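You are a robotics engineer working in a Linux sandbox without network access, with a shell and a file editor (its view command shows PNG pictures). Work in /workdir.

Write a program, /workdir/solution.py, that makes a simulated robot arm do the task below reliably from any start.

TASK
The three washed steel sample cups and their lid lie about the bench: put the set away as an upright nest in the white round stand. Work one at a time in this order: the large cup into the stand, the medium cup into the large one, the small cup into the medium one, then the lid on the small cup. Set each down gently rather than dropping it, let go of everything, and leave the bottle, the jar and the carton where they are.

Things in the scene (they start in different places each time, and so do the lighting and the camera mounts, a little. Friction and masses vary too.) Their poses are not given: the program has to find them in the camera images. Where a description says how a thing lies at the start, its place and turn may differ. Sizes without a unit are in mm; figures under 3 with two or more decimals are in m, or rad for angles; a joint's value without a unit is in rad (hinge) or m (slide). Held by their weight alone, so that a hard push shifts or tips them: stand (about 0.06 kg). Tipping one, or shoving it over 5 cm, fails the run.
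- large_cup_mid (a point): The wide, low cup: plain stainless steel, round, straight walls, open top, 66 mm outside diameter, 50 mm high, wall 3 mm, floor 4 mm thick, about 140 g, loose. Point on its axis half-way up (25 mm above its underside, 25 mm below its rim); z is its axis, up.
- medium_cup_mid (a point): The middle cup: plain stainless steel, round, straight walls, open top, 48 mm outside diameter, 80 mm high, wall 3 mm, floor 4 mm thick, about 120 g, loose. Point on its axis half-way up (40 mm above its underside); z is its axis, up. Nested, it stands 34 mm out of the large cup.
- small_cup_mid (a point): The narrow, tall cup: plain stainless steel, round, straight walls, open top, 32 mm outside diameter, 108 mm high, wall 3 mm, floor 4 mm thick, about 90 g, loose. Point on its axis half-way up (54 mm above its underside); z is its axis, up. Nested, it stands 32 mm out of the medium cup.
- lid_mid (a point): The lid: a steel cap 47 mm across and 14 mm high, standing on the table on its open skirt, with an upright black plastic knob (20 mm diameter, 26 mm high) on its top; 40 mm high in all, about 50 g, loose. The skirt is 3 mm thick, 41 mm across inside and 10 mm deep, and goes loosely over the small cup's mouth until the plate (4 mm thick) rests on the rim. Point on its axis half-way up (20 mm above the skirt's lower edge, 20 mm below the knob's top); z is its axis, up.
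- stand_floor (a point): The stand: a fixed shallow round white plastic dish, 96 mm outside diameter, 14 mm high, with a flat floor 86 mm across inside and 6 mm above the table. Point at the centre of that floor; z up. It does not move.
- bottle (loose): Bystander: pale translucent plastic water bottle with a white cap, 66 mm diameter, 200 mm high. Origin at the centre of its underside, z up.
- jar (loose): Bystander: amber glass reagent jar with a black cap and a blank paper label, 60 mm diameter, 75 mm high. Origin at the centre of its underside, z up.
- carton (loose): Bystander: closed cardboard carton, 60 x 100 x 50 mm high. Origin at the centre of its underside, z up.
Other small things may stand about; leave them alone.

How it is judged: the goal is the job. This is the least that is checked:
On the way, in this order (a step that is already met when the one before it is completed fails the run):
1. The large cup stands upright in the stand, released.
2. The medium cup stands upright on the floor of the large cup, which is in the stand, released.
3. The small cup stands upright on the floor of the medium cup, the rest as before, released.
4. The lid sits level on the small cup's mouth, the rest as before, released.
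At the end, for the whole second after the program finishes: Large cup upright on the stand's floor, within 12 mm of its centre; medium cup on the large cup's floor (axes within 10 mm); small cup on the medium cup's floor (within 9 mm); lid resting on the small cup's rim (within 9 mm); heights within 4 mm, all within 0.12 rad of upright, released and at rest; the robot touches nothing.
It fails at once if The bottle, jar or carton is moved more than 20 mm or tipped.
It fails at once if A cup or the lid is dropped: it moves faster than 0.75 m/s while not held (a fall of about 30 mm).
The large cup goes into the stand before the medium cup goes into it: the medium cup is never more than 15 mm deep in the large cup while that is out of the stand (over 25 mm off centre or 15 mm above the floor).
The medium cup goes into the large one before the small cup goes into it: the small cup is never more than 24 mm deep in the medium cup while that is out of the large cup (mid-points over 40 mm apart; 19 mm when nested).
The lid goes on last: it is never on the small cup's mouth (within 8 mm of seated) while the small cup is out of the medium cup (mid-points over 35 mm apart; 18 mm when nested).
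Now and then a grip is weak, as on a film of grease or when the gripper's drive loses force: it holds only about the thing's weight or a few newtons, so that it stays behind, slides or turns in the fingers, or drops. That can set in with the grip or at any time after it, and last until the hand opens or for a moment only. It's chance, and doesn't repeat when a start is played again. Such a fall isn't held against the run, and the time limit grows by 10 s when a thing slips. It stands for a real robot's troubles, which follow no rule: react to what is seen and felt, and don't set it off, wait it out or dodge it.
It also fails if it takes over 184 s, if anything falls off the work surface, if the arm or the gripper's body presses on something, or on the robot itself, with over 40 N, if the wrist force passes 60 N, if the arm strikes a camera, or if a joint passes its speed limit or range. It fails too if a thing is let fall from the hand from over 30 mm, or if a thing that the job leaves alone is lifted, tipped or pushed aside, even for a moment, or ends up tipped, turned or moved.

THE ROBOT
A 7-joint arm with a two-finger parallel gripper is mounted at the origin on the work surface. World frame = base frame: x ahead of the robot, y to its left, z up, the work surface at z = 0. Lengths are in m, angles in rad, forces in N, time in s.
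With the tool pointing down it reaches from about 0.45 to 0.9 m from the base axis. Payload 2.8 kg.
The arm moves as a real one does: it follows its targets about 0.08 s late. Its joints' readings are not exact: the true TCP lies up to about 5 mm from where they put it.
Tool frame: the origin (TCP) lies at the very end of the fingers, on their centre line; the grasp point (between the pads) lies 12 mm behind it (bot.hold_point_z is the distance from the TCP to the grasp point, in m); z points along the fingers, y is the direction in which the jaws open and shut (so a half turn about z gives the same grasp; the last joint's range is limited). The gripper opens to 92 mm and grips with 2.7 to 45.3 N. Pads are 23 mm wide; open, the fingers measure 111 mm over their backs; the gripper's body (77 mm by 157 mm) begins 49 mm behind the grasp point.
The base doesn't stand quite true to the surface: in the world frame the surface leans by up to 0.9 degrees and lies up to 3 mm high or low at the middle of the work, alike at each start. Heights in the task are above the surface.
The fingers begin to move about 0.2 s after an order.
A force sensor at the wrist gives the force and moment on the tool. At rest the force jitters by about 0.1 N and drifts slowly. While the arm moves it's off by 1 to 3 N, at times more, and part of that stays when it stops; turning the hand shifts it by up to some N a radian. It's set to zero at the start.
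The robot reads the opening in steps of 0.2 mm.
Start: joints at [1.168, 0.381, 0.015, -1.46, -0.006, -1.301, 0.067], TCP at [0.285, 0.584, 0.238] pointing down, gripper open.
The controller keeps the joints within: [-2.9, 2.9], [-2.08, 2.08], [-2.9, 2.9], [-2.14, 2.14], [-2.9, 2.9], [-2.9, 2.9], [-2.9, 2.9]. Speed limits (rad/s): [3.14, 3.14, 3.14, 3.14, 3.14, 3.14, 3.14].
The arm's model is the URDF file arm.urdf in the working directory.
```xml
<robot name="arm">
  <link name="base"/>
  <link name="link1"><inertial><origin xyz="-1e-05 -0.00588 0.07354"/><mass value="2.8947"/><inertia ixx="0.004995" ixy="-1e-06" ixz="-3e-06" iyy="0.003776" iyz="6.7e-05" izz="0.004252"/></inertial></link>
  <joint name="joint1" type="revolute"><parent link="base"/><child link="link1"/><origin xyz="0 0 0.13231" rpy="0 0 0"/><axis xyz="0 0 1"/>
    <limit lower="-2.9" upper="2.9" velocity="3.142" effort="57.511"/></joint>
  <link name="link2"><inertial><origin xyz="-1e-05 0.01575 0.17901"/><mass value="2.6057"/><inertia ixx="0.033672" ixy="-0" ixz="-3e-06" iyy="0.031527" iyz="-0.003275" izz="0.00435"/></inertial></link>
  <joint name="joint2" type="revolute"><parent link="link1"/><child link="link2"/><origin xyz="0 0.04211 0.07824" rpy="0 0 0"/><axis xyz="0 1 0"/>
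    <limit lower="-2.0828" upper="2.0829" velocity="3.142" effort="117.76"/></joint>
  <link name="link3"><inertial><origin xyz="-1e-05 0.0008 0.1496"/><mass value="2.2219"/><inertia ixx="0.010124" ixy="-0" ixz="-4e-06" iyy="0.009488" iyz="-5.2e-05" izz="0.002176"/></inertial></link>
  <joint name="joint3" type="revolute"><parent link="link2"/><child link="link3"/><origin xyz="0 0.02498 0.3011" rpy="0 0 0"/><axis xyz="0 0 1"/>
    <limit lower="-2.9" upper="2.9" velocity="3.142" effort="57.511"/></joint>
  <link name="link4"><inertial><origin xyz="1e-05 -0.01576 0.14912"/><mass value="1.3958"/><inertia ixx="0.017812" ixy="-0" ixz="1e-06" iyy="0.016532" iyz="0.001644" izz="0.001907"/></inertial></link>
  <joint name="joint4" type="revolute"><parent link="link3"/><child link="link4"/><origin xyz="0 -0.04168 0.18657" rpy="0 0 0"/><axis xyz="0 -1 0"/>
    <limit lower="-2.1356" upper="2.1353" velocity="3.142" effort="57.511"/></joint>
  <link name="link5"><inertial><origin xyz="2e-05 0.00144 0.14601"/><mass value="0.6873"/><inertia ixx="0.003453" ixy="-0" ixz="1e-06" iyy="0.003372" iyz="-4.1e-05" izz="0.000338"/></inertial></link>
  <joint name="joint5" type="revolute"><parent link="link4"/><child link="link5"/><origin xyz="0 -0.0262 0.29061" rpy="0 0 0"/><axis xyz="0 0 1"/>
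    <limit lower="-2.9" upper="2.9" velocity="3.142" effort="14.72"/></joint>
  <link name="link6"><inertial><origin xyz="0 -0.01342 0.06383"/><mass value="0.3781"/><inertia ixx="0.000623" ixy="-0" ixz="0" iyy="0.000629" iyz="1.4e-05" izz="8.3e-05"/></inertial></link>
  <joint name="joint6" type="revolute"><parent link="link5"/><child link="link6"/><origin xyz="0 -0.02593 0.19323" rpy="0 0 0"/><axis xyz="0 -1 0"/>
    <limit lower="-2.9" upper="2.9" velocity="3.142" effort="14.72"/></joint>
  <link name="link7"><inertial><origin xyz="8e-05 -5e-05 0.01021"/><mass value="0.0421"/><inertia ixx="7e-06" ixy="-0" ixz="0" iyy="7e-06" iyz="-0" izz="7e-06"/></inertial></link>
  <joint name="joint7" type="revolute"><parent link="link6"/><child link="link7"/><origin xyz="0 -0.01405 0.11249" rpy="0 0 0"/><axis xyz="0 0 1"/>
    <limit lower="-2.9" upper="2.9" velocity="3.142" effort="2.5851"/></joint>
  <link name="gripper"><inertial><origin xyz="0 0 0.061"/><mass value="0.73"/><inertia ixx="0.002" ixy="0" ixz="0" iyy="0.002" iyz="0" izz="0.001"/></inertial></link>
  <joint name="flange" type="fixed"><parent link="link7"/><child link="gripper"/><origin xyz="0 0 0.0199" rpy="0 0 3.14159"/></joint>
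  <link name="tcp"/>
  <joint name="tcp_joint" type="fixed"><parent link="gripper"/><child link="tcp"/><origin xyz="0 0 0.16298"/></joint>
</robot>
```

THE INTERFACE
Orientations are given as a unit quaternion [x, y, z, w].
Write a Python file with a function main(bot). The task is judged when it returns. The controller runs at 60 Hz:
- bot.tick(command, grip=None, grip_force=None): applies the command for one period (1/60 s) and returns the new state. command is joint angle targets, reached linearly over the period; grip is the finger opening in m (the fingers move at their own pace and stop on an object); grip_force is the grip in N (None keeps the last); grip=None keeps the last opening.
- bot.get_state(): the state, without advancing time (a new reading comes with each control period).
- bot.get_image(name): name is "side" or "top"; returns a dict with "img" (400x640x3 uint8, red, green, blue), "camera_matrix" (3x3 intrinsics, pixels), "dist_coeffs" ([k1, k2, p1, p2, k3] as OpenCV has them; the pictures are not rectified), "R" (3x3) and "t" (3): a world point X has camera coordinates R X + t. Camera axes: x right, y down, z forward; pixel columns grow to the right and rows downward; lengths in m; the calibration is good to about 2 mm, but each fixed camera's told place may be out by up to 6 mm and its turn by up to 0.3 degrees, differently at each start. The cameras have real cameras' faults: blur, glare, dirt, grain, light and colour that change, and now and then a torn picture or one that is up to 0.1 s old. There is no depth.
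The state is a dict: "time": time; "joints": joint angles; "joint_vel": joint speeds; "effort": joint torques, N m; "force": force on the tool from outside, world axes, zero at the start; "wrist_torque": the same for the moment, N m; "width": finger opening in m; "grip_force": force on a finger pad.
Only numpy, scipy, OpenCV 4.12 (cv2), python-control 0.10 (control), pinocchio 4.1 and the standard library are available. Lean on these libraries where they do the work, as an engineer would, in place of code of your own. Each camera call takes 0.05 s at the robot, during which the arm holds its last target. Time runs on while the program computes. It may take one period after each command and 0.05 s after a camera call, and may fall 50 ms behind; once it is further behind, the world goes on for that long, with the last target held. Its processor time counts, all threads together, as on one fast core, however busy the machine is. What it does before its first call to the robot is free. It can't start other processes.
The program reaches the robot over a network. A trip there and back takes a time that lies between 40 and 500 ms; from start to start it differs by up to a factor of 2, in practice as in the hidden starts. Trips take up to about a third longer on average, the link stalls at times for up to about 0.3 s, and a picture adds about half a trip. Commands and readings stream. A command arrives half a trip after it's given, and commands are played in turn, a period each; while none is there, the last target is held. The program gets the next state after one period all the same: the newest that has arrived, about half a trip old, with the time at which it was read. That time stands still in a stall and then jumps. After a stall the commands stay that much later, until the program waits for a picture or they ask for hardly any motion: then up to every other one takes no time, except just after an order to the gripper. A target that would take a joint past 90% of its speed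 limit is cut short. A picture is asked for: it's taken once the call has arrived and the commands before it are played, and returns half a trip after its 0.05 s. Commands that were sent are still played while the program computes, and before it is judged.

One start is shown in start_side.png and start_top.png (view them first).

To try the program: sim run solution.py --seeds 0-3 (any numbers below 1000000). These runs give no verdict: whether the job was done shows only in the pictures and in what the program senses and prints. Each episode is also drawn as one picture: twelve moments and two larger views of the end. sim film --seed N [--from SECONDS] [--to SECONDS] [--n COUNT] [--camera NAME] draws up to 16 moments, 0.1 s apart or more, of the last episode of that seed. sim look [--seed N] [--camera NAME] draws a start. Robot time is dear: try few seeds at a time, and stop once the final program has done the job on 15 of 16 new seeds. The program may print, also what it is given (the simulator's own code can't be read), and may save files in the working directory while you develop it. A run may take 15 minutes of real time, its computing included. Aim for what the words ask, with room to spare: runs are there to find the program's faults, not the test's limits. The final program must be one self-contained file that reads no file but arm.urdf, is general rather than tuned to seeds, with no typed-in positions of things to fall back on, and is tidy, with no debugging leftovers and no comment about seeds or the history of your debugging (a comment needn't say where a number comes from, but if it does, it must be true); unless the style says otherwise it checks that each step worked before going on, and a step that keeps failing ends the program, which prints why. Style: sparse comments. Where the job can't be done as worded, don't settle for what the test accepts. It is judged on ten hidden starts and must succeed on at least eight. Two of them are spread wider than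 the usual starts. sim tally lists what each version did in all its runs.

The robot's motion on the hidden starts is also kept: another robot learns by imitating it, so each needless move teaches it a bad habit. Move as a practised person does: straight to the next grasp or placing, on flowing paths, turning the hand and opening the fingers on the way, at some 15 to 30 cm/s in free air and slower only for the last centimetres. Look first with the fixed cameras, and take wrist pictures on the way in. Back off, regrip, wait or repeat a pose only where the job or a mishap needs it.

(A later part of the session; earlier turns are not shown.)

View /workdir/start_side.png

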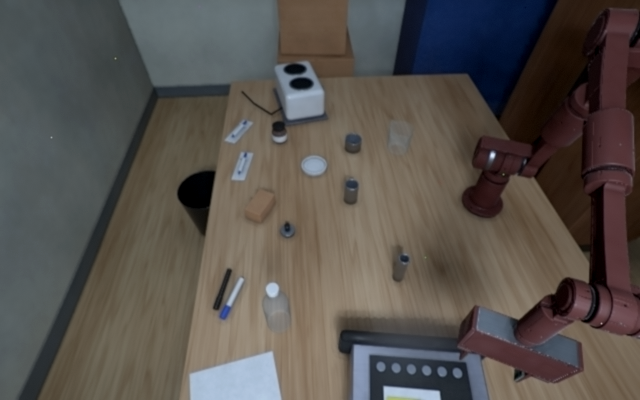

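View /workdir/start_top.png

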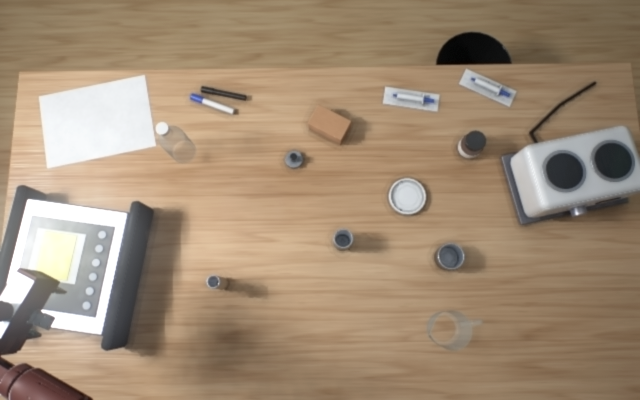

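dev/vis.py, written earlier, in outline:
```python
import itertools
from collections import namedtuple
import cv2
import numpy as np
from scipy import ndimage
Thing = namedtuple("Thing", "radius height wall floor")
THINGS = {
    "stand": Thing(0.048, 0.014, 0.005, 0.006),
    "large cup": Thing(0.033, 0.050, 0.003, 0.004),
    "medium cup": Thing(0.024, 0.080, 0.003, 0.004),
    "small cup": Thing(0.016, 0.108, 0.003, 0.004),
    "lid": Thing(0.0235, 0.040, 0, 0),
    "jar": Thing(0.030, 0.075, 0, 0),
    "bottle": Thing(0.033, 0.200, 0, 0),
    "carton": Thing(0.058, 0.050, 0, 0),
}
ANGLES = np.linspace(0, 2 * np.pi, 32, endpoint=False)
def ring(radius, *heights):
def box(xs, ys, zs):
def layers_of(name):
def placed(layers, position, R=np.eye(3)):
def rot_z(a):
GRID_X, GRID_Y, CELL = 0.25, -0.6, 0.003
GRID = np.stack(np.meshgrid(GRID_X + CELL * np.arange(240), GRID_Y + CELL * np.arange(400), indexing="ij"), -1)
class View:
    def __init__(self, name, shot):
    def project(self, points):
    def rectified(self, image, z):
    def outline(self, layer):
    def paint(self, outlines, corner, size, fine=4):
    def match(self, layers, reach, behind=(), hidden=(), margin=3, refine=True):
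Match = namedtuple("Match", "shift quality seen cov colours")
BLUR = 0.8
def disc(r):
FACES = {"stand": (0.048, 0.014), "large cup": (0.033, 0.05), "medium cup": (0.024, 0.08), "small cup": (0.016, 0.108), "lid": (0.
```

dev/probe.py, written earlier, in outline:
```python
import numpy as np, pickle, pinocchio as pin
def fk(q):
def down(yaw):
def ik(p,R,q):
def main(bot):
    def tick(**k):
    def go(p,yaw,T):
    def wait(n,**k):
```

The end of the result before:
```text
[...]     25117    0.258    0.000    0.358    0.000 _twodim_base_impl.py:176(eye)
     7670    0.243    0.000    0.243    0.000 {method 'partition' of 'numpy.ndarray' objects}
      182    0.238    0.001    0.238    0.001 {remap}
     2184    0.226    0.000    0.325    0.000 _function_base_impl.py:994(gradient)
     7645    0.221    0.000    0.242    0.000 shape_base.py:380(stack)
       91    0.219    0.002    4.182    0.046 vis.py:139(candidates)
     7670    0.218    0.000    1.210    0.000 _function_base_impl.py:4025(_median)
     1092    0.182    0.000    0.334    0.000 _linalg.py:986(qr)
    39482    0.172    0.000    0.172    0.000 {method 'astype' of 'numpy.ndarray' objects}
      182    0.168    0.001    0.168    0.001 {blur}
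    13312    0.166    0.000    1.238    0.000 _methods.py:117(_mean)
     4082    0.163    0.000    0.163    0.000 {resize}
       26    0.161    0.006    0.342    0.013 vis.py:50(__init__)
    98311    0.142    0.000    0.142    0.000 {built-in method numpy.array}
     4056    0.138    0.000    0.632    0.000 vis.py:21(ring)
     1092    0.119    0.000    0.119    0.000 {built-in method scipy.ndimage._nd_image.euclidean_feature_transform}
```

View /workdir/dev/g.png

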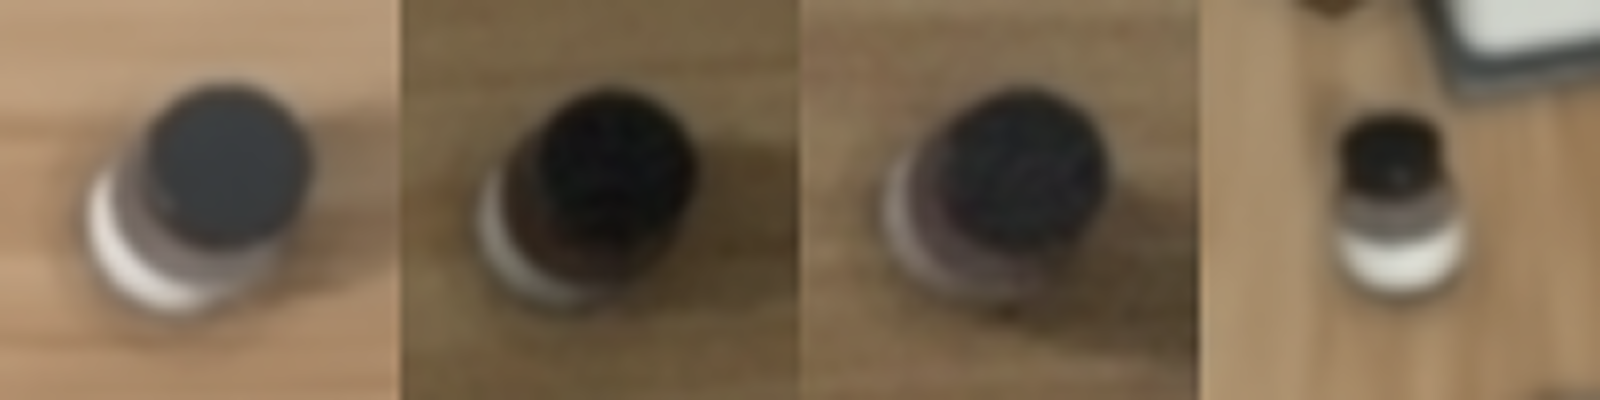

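```bash
cd /workdir; export OMP_NUM_THREADS=1 OPENBLAS_NUM_THREADS=1; cat > dev/fit1.py <<'E'
import sys,pickle,glob,time
sys.path.insert(0,'/workdir/dev')
from vis import *
from scipy.optimize import minimize
np.set_printoptions(precision=3,suppress=True,linewidth=200)
J={0:(.712,-.342),1:(.676,-.39),10:(.67,-.315),11:(.679,-.387),13:(.658,-.378),16:(.667,-.333),17:(.673,-.375),18:(.703,-.351),22:(.712,-.399),4:(.721,-.366)}
V={s:[View(*x) for x in pickle.load(open(f'/workdir/dev/data/s{s}.pkl','rb'))[:2]] for s in J}
def jar(p): return [[ring(.03,p[0],p[1])],[np.vstack([ring(.03,p[1],p[2]),ring(p[4],p[3])])],[ring(p[4],p[3],.075)]]
def cost(p): return -np.mean([v.match(placed(jar(p/1e3),np.r_[J[s],0]),5).quality for s in list(J)[::2] for v in V[s]])
r=minimize(cost,[3,38,50,62,24],method='Nelder-Mead',options=dict(maxfev=120,initial_simplex=np.vstack([np.zeros(5),4*np.eye(5)])+[3,38,50,62,24]));print(r.x,r.fun)
C=np.array([[v.match(placed(jar(r.x/1e3),np.r_[J[s],0]),5).colours for v in V[s]] for s in J]);print(np.median(C,0))
for name in ('stand','large cup','medium cup','small cup','lid','bottle'):
    C=[]
    for s in J:
        res=[[v.match(placed(layers_of(name),np.r_[c,0]),5) for v in V[s]] for c in candidates(V[s],name)]
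        ms=max(res,key=lambda ms:sum(m.quality for m in ms)); C.append([m.colours for m in ms])
    print(name);print(np.hstack(list(np.median(C,0))+list(np.std(C,0))))
E
python dev/fit1.py
cat > dev/fit2.py <<'E'
import sys,pickle,glob,time
sys.path.insert(0,'/workdir/dev')
from vis import *
from probe import fk,model,data,pin
from scipy.optimize import minimize
np.set_printoptions(precision=3,suppress=True,linewidth=200)
log,pics=pickle.load(open('dev/probe.pkl','rb'))
def arm(q):
    M=fk(q); L=[]
    o=[data.oMi[i] for i in range(8)]
    ball=np.array([p for p in itertools.product((-1,0,1),repeat=3) if any(p)],float); ball/=np.linalg.norm(ball,axis=1)[:,None]
    def cap(i,a,b,r): return [np.vstack([ball*r+o[i].act(np.array(p,float)) for p in (a,b)])]
    L+=[cap(7,(0,0,0.0),(0,0,-.11),.027),cap(6,(0,.06,0),(0,-.015,0),.032),cap(5,(0,0,0),(0,0,.19),.024),cap(5,(0,0,0),(0,0,.05),.042),cap(4,(0,0,0),(0,-.026,.29),.045),cap(4,(0,.07,0),(0,-.05,0),.06),cap(3,(0,0,-.3),(0,0,.18),.06)]
    L+=placed([[box((-.06,-.02),(-.02,.03),(-.12,-.055))],[box((-.014,.014),(-.06,.06),(-.07,0))]],M.translation,M.rotation)
    return L
def hand(p):
    hx,hy,z0,z1,gy=p
    return [[box((-hx,hx),(-hy,hy),(-z0,-z1))],[box((-hx,hx),(-gy,gy),(-z1,))]]
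S=[(View(n,d),fk(s['joints']),arm(s['joints'])) for n,d,s in pics[:12]]
def run(p): return [v.match(placed(hand(np.array(p)/1e3),M.translation,M.rotation),5,hidden=H[:-1]) for v,M,H in S[2:]]
p0=np.array([21,78,80,163,73.])
r=minimize(lambda p:-np.mean([m.quality for m in run(p) if m]),p0,method='Nelder-Mead',options=dict(maxfev=150,initial_simplex=np.vstack([np.zeros(5),2*np.eye(5)])+p0));print(r.x,r.fun)
T=[]
for (v,M,H),m in zip(S[2:],run(r.x)):
    print(v.name,m and (m.shift,round(m.quality,2),round(m.seen,2),np.sqrt(np.diag(m.cov)),m.colours.ravel()))
    u=v.project(M.translation+[0,0,.14])[0].round()
    im=np.clip(v.feat[int(u[1])-50:int(u[1])+50,int(u[0])-50:int(u[0])+50,0]*180,0,255).astype(np.uint8)
    im=cv2.cvtColor(cv2.resize(im,None,fx=4,fy=4,interpolation=cv2.INTER_CUBIC),8)
    for L,col in ((H,(0,0,255)),(placed(hand(r.x/1e3),M.translation,M.rotation),(0,255,0))):
        for l in L: cv2.polylines(im,[((v.outline(l)[0]+(m.shift if m else 0)-u+50.5)*4).astype(np.int32)],True,col)
    T.append(im)
cv2.imwrite('dev/g.png',np.vstack([np.hstack(T[0::2]),np.hstack(T[1::2])]))
E
python dev/fit2.py
```

View /workdir/dev/g.png

```text
[11.659 39.659 42.737 62.612 24.919] -0.8358469052308581
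[[[ 0.327  0.515  0.19 ]
  [-0.12   0.194  0.134]
  [-0.372  0.287  0.077]]

 [[ 0.187  0.439  0.15 ]
  [ 0.137  0.482  0.238]
  [-0.331  0.1    0.053]]]
stand
[[-0.305  0.056 -0.003  0.345  0.838  0.234  0.532  0.425  0.119  0.248  0.424  0.175]
 [ 0.552  1.049  0.293  0.296  0.812  0.245  0.146  0.222  0.084  0.228  0.247  0.132]
 [-0.427  0.089 -0.021  0.287  0.722  0.262  0.768  0.669  0.192  0.179  0.272  0.132]
 [ 0.542  1.23   0.317  0.508  1.311  0.369  0.138  0.247  0.08   0.134  0.265  0.137]]
large cup
[[-0.258  0.021  0.018 -0.342 -0.019 -0.021  0.112  0.148  0.045  0.054  0.087  0.053]
 [ 0.181  0.612  0.22   0.027  0.401  0.128  0.135  0.183  0.058  0.157  0.219  0.093]
 [-0.214  0.454  0.138 -0.234  0.473  0.134  0.136  0.112  0.052  0.082  0.118  0.08 ]
 [-0.279  0.525  0.154 -0.289  0.511  0.143  0.077  0.104  0.045  0.157  0.172  0.058]]
medium cup
[[-0.212  0.054  0.003 -0.275  0.017 -0.018  0.077  0.05   0.03   0.067  0.059  0.05 ]
 [ 0.27   0.742  0.234  0.155  0.482  0.186  0.139  0.114  0.063  0.126  0.12   0.029]
 [-0.219  0.622  0.172 -0.343  0.392  0.073  0.135  0.091  0.066  0.149  0.185  0.074]
 [-0.52   0.321  0.091  0.     0.     0.     0.123  0.098  0.054  0.381  0.66   0.221]]
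small cup
[[-0.265 -0.023  0.011 -0.307 -0.037 -0.011  0.092  0.05   0.037  0.094  0.067  0.065]
 [ 0.103  0.519  0.186  0.087  0.563  0.197  0.118  0.158  0.082  0.125  0.17   0.068]
 [-0.324  0.44   0.156 -0.592  0.06   0.027  0.118  0.076  0.056  0.114  0.132  0.106]
 [ 0.     0.     0.     0.     0.     0.     0.267  0.143  0.096  0.     0.     0.   ]]
lid
[[-0.351 -0.156 -0.015 -0.43  -0.098 -0.033  0.183  0.137  0.066  0.067  0.061  0.056]
 [ 0.027  0.637  0.215 -0.31   0.386  0.124  0.267  0.264  0.05   0.186  0.278  0.069]
 [-0.372  0.389  0.133 -0.587  0.145  0.025  0.086  0.063  0.032  0.081  0.192  0.038]]
bottle
[[-0.098  0.179  0.067  0.054  0.457  0.15   0.028  0.133  0.039  0.054  0.109  0.045]
 [-0.101  0.09   0.039  0.024  0.306  0.112  0.031  0.09   0.027  0.05   0.105  0.046]
 [ 0.323  1.039  0.307  0.563  1.394  0.384  0.141  0.309  0.067  0.17   0.316  0.152]]
[ 19.886  76.075  84.698 161.447  71.712] -0.8577239353108257
top (array([ 0.478, -2.588]), np.float64(0.88), np.float64(0.26), array([0.068, 0.055]), array([-0.478, -0.191,  0.128, -0.091,  0.711,  0.096]))
side (array([-0.135,  0.826]), np.float64(0.88), np.float64(0.67), array([0.042, 0.028]), array([-0.401, -0.38 ,  0.371,  0.106,  0.786,  0.192]))
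top (array([ 1.436, -2.395]), np.float64(0.93), np.float64(0.26), array([0.04 , 0.037]), array([-0.604, -0.024,  0.118, -0.023,  0.792,  0.115]))
side (array([-0.045,  0.345]), np.float64(0.86), np.float64(0.61), array([0.04 , 0.035]), array([-0.405, -0.307,  0.264, -0.009,  0.712,  0.158]))
top (array([ 1.039, -1.65 ]), np.float64(0.9), np.float64(0.35), array([0.048, 0.034]), array([-0.547, -0.078,  0.163, -0.076,  0.685,  0.104]))
side (array([-0.072,  1.748]), np.float64(0.81), np.float64(0.5), array([0.052, 0.092]), array([-0.42 , -0.274,  0.241,  0.024,  0.821,  0.213]))
top (array([ 0.953, -0.851]), np.float64(0.9), np.float64(0.35), array([0.042, 0.04 ]), array([-0.33 ,  0.06 ,  0.171,  0.129,  0.83 ,  0.084]))
side (array([0.444, 1.681]), np.float64(0.74), np.float64(0.52), array([0.066, 0.107]), array([-0.359, -0.321,  0.26 , -0.174,  0.429,  0.15 ]))
top None
side (array([0.154, 0.836]), np.float64(0.81), np.float64(0.66), array([0.055, 0.039]), array([-0.356, -0.339,  0.35 , -0.095,  0.486,  0.14 ]))
```

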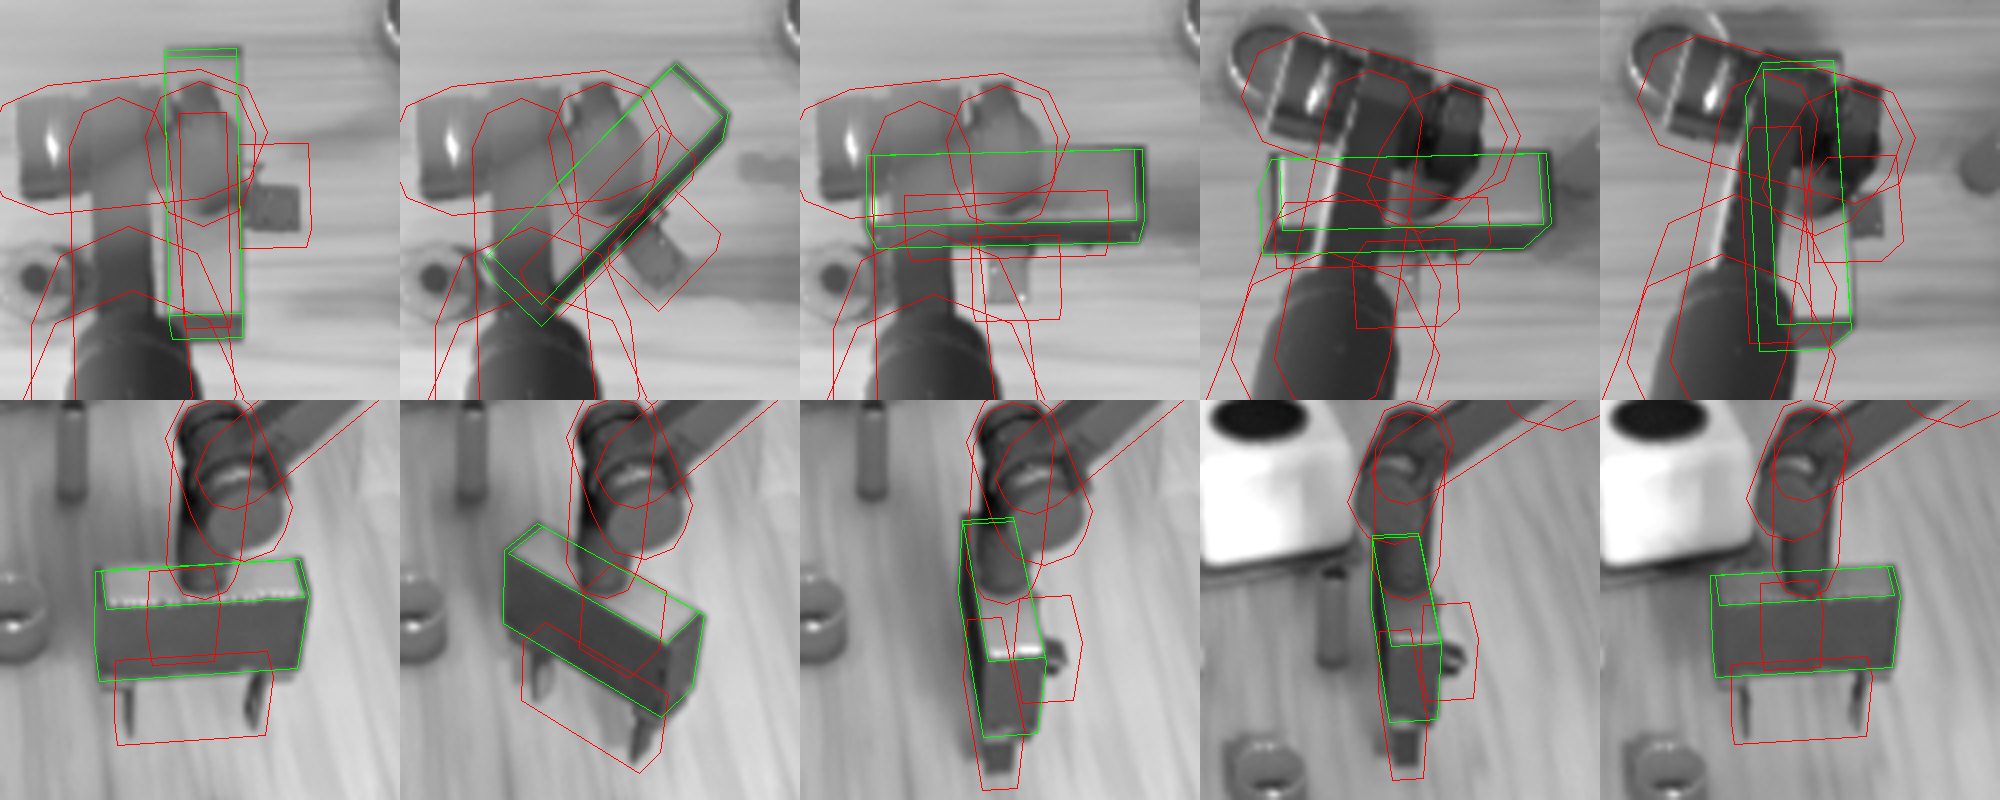

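```bash
cd /workdir; python - <<'E'
import sys; sys.path.insert(0,'dev')
from probe import *
np.set_printoptions(precision=2,suppress=True,linewidth=200)
def ik3(p,R,q,q3):
    q=q.copy()
    for _ in range(30):
        M=fk(q); e=np.r_[p-M.translation,pin.log3(R@M.rotation.T)]
        J=pin.computeFrameJacobian(model,data,q,F,pin.LOCAL_WORLD_ALIGNED)
        q+=0.5*np.linalg.solve(np.vstack([J,np.eye(7)[2]]),np.r_[e,q3-q[2]])
    return q
q0=np.array([0,.4,0,-1.9,0,-.9,0])
for r in (.38,.40,.42,.44,.46,.5):
  for q3 in (-.8,-.5,-.25,0,.25,.5,.8):
    q=ik3(np.array([r,0,.02]),down(0),q0,q3); print(r,q3,q,data.oMi[4].translation,data.oMi[6].translation)
for r in (.8,.85,.88): print(ik3(np.array([r,0,.25]),down(0),q0,0))
E
```

```text
0.38 -0.8 [ 0.84  0.4  -0.8  -2.18  0.43 -0.72 -0.26] [0.08 0.15 0.67] [0.38 0.01 0.32]
0.38 -0.5 [ 0.58  0.26 -0.5  -2.23  0.2  -0.69 -0.06] [0.07 0.08 0.69] [0.38 0.01 0.32]
0.38 -0.25 [ 0.34  0.2  -0.25 -2.27  0.08 -0.68  0.04] [0.07 0.05 0.69] [0.38 0.01 0.32]
0.38 0 [ 0.11  0.15  0.   -2.31  0.   -0.68  0.11] [0.07 0.03 0.69] [0.38 0.01 0.32]
0.38 0.25 [-0.13  0.12  0.25 -2.35 -0.05 -0.68  0.16] [0.07 0.02 0.69] [0.38 0.01 0.32]
0.38 0.5 [-0.36  0.09  0.5  -2.39 -0.07 -0.68  0.2 ] [0.07 0.01 0.69] [0.38 0.01 0.32]
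0.38 0.8 [-0.62  0.07  0.8  -2.42 -0.08 -0.67  0.24] [ 0.07 -0.01  0.7 ] [0.38 0.01 0.32]
0.4 -0.8 [ 0.81  0.44 -0.8  -2.14  0.47 -0.74 -0.3 ] [0.1  0.16 0.66] [0.4  0.01 0.32]
0.4 -0.5 [ 0.56  0.3  -0.5  -2.19  0.23 -0.7  -0.09] [0.09 0.09 0.68] [0.4  0.01 0.32]
0.4 -0.25 [ 0.34  0.24 -0.25 -2.23  0.09 -0.69  0.02] [0.09 0.06 0.69] [0.4  0.01 0.32]
0.4 0 [ 0.1   0.19  0.   -2.27  0.   -0.69  0.1 ] [0.09 0.03 0.69] [0.4  0.01 0.32]
0.4 0.25 [-0.13  0.15  0.25 -2.31 -0.06 -0.69  0.16] [0.09 0.02 0.69] [0.4  0.01 0.32]
0.4 0.5 [-0.36  0.13  0.5  -2.34 -0.1  -0.69  0.22] [ 0.09 -0.    0.69] [0.4  0.01 0.32]
0.4 0.8 [-0.62  0.11  0.8  -2.38 -0.12 -0.69  0.27] [ 0.09 -0.02  0.69] [0.4  0.01 0.32]
0.42 -0.8 [ 0.79  0.49 -0.8  -2.09  0.5  -0.76 -0.33] [0.11 0.17 0.66] [0.42 0.01 0.32]
0.42 -0.5 [ 0.55  0.34 -0.5  -2.14  0.25 -0.71 -0.11] [0.11 0.1  0.68] [0.42 0.01 0.32]
0.42 -0.25 [ 0.33  0.27 -0.25 -2.18  0.1  -0.7   0.01] [0.11 0.06 0.68] [0.42 0.01 0.32]
0.42 0 [ 0.1   0.22  0.   -2.22  0.   -0.7   0.1 ] [0.1  0.04 0.69] [0.42 0.01 0.32]
0.42 0.25 [-0.13  0.19  0.25 -2.26 -0.07 -0.7   0.17] [0.1  0.01 0.69] [0.42 0.01 0.32]
0.42 0.5 [-0.36  0.17  0.5  -2.3  -0.12 -0.7   0.23] [ 0.1  -0.01  0.69] [0.42 0.01 0.32]
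0.42 0.8 [-0.62  0.15  0.8  -2.34 -0.17 -0.7   0.3 ] [ 0.11 -0.03  0.69] [0.42 0.01 0.32]
0.44 -0.8 [ 0.77  0.53 -0.8  -2.04  0.53 -0.79 -0.35] [0.13 0.18 0.65] [0.44 0.01 0.32]
0.44 -0.5 [ 0.54  0.38 -0.5  -2.09  0.27 -0.73 -0.14] [0.12 0.11 0.67] [0.44 0.01 0.32]
0.44 -0.25 [ 0.32  0.3  -0.25 -2.13  0.11 -0.71 -0.01] [0.12 0.07 0.68] [0.44 0.01 0.32]
0.44 0 [ 0.09  0.25  0.   -2.18  0.   -0.71  0.09] [0.12 0.04 0.68] [0.44 0.01 0.32]
0.44 0.25 [-0.13  0.22  0.25 -2.22 -0.08 -0.71  0.17] [0.12 0.01 0.68] [0.44 0.01 0.32]
0.44 0.5 [-0.36  0.2   0.5  -2.26 -0.15 -0.71  0.25] [ 0.12 -0.01  0.68] [0.44 0.01 0.32]
0.44 0.8 [-0.62  0.19  0.8  -2.3  -0.21 -0.72  0.33] [ 0.12 -0.04  0.68] [0.44 0.01 0.32]
0.46 -0.8 [ 0.75  0.57 -0.8  -2.    0.56 -0.81 -0.37] [0.15 0.19 0.64] [0.47 0.01 0.32]
0.46 -0.5 [ 0.52  0.42 -0.5  -2.05  0.29 -0.75 -0.15] [0.14 0.12 0.66] [0.46 0.01 0.32]
0.46 -0.25 [ 0.31  0.34 -0.25 -2.09  0.12 -0.73 -0.02] [0.14 0.07 0.67] [0.46 0.01 0.32]
0.46 0 [ 0.09  0.29  0.   -2.13  0.   -0.72  0.09] [0.14 0.04 0.68] [0.46 0.01 0.32]
0.46 0.25 [-0.13  0.25  0.25 -2.17 -0.09 -0.72  0.18] [0.14 0.01 0.68] [0.46 0.01 0.32]
0.46 0.5 [-0.36  0.24  0.5  -2.21 -0.17 -0.73  0.26] [ 0.14 -0.02  0.68] [0.46 0.01 0.32]
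0.46 0.8 [-0.62  0.23  0.8  -2.26 -0.25 -0.74  0.36] [ 0.14 -0.05  0.68] [0.46 0.01 0.32]
0.5 -0.8 [ 0.71  0.64 -0.8  -1.9   0.6  -0.86 -0.4 ] [0.18 0.2  0.62] [0.51 0.01 0.32]
0.5 -0.5 [ 0.5   0.48 -0.5  -1.95  0.32 -0.79 -0.18] [0.17 0.13 0.65] [0.5  0.01 0.32]
0.5 -0.25 [ 0.3   0.4  -0.25 -1.99  0.14 -0.76 -0.04] [0.17 0.08 0.66] [0.5  0.01 0.32]
0.5 0 [ 0.08  0.35  0.   -2.04  0.   -0.75  0.08] [0.16 0.04 0.67] [0.5  0.01 0.32]
0.5 0.25 [-0.14  0.32  0.25 -2.08 -0.11 -0.75  0.19] [0.16 0.   0.67] [0.5  0.01 0.32]
0.5 0.5 [-0.35  0.3   0.5  -2.12 -0.21 -0.76  0.28] [ 0.17 -0.03  0.67] [0.5  0.01 0.32]
0.5 0.8 [-0.61  0.31  0.8  -2.17 -0.32 -0.78  0.4 ] [ 0.17 -0.07  0.67] [0.49 0.01 0.32]
[ 0.05  0.71  0.   -0.94  0.   -1.5   0.05]
[ 0.05  0.85  0.   -0.7   0.   -1.6   0.05]
[ 0.05  0.96  0.   -0.51  0.   -1.68  0.05]
```

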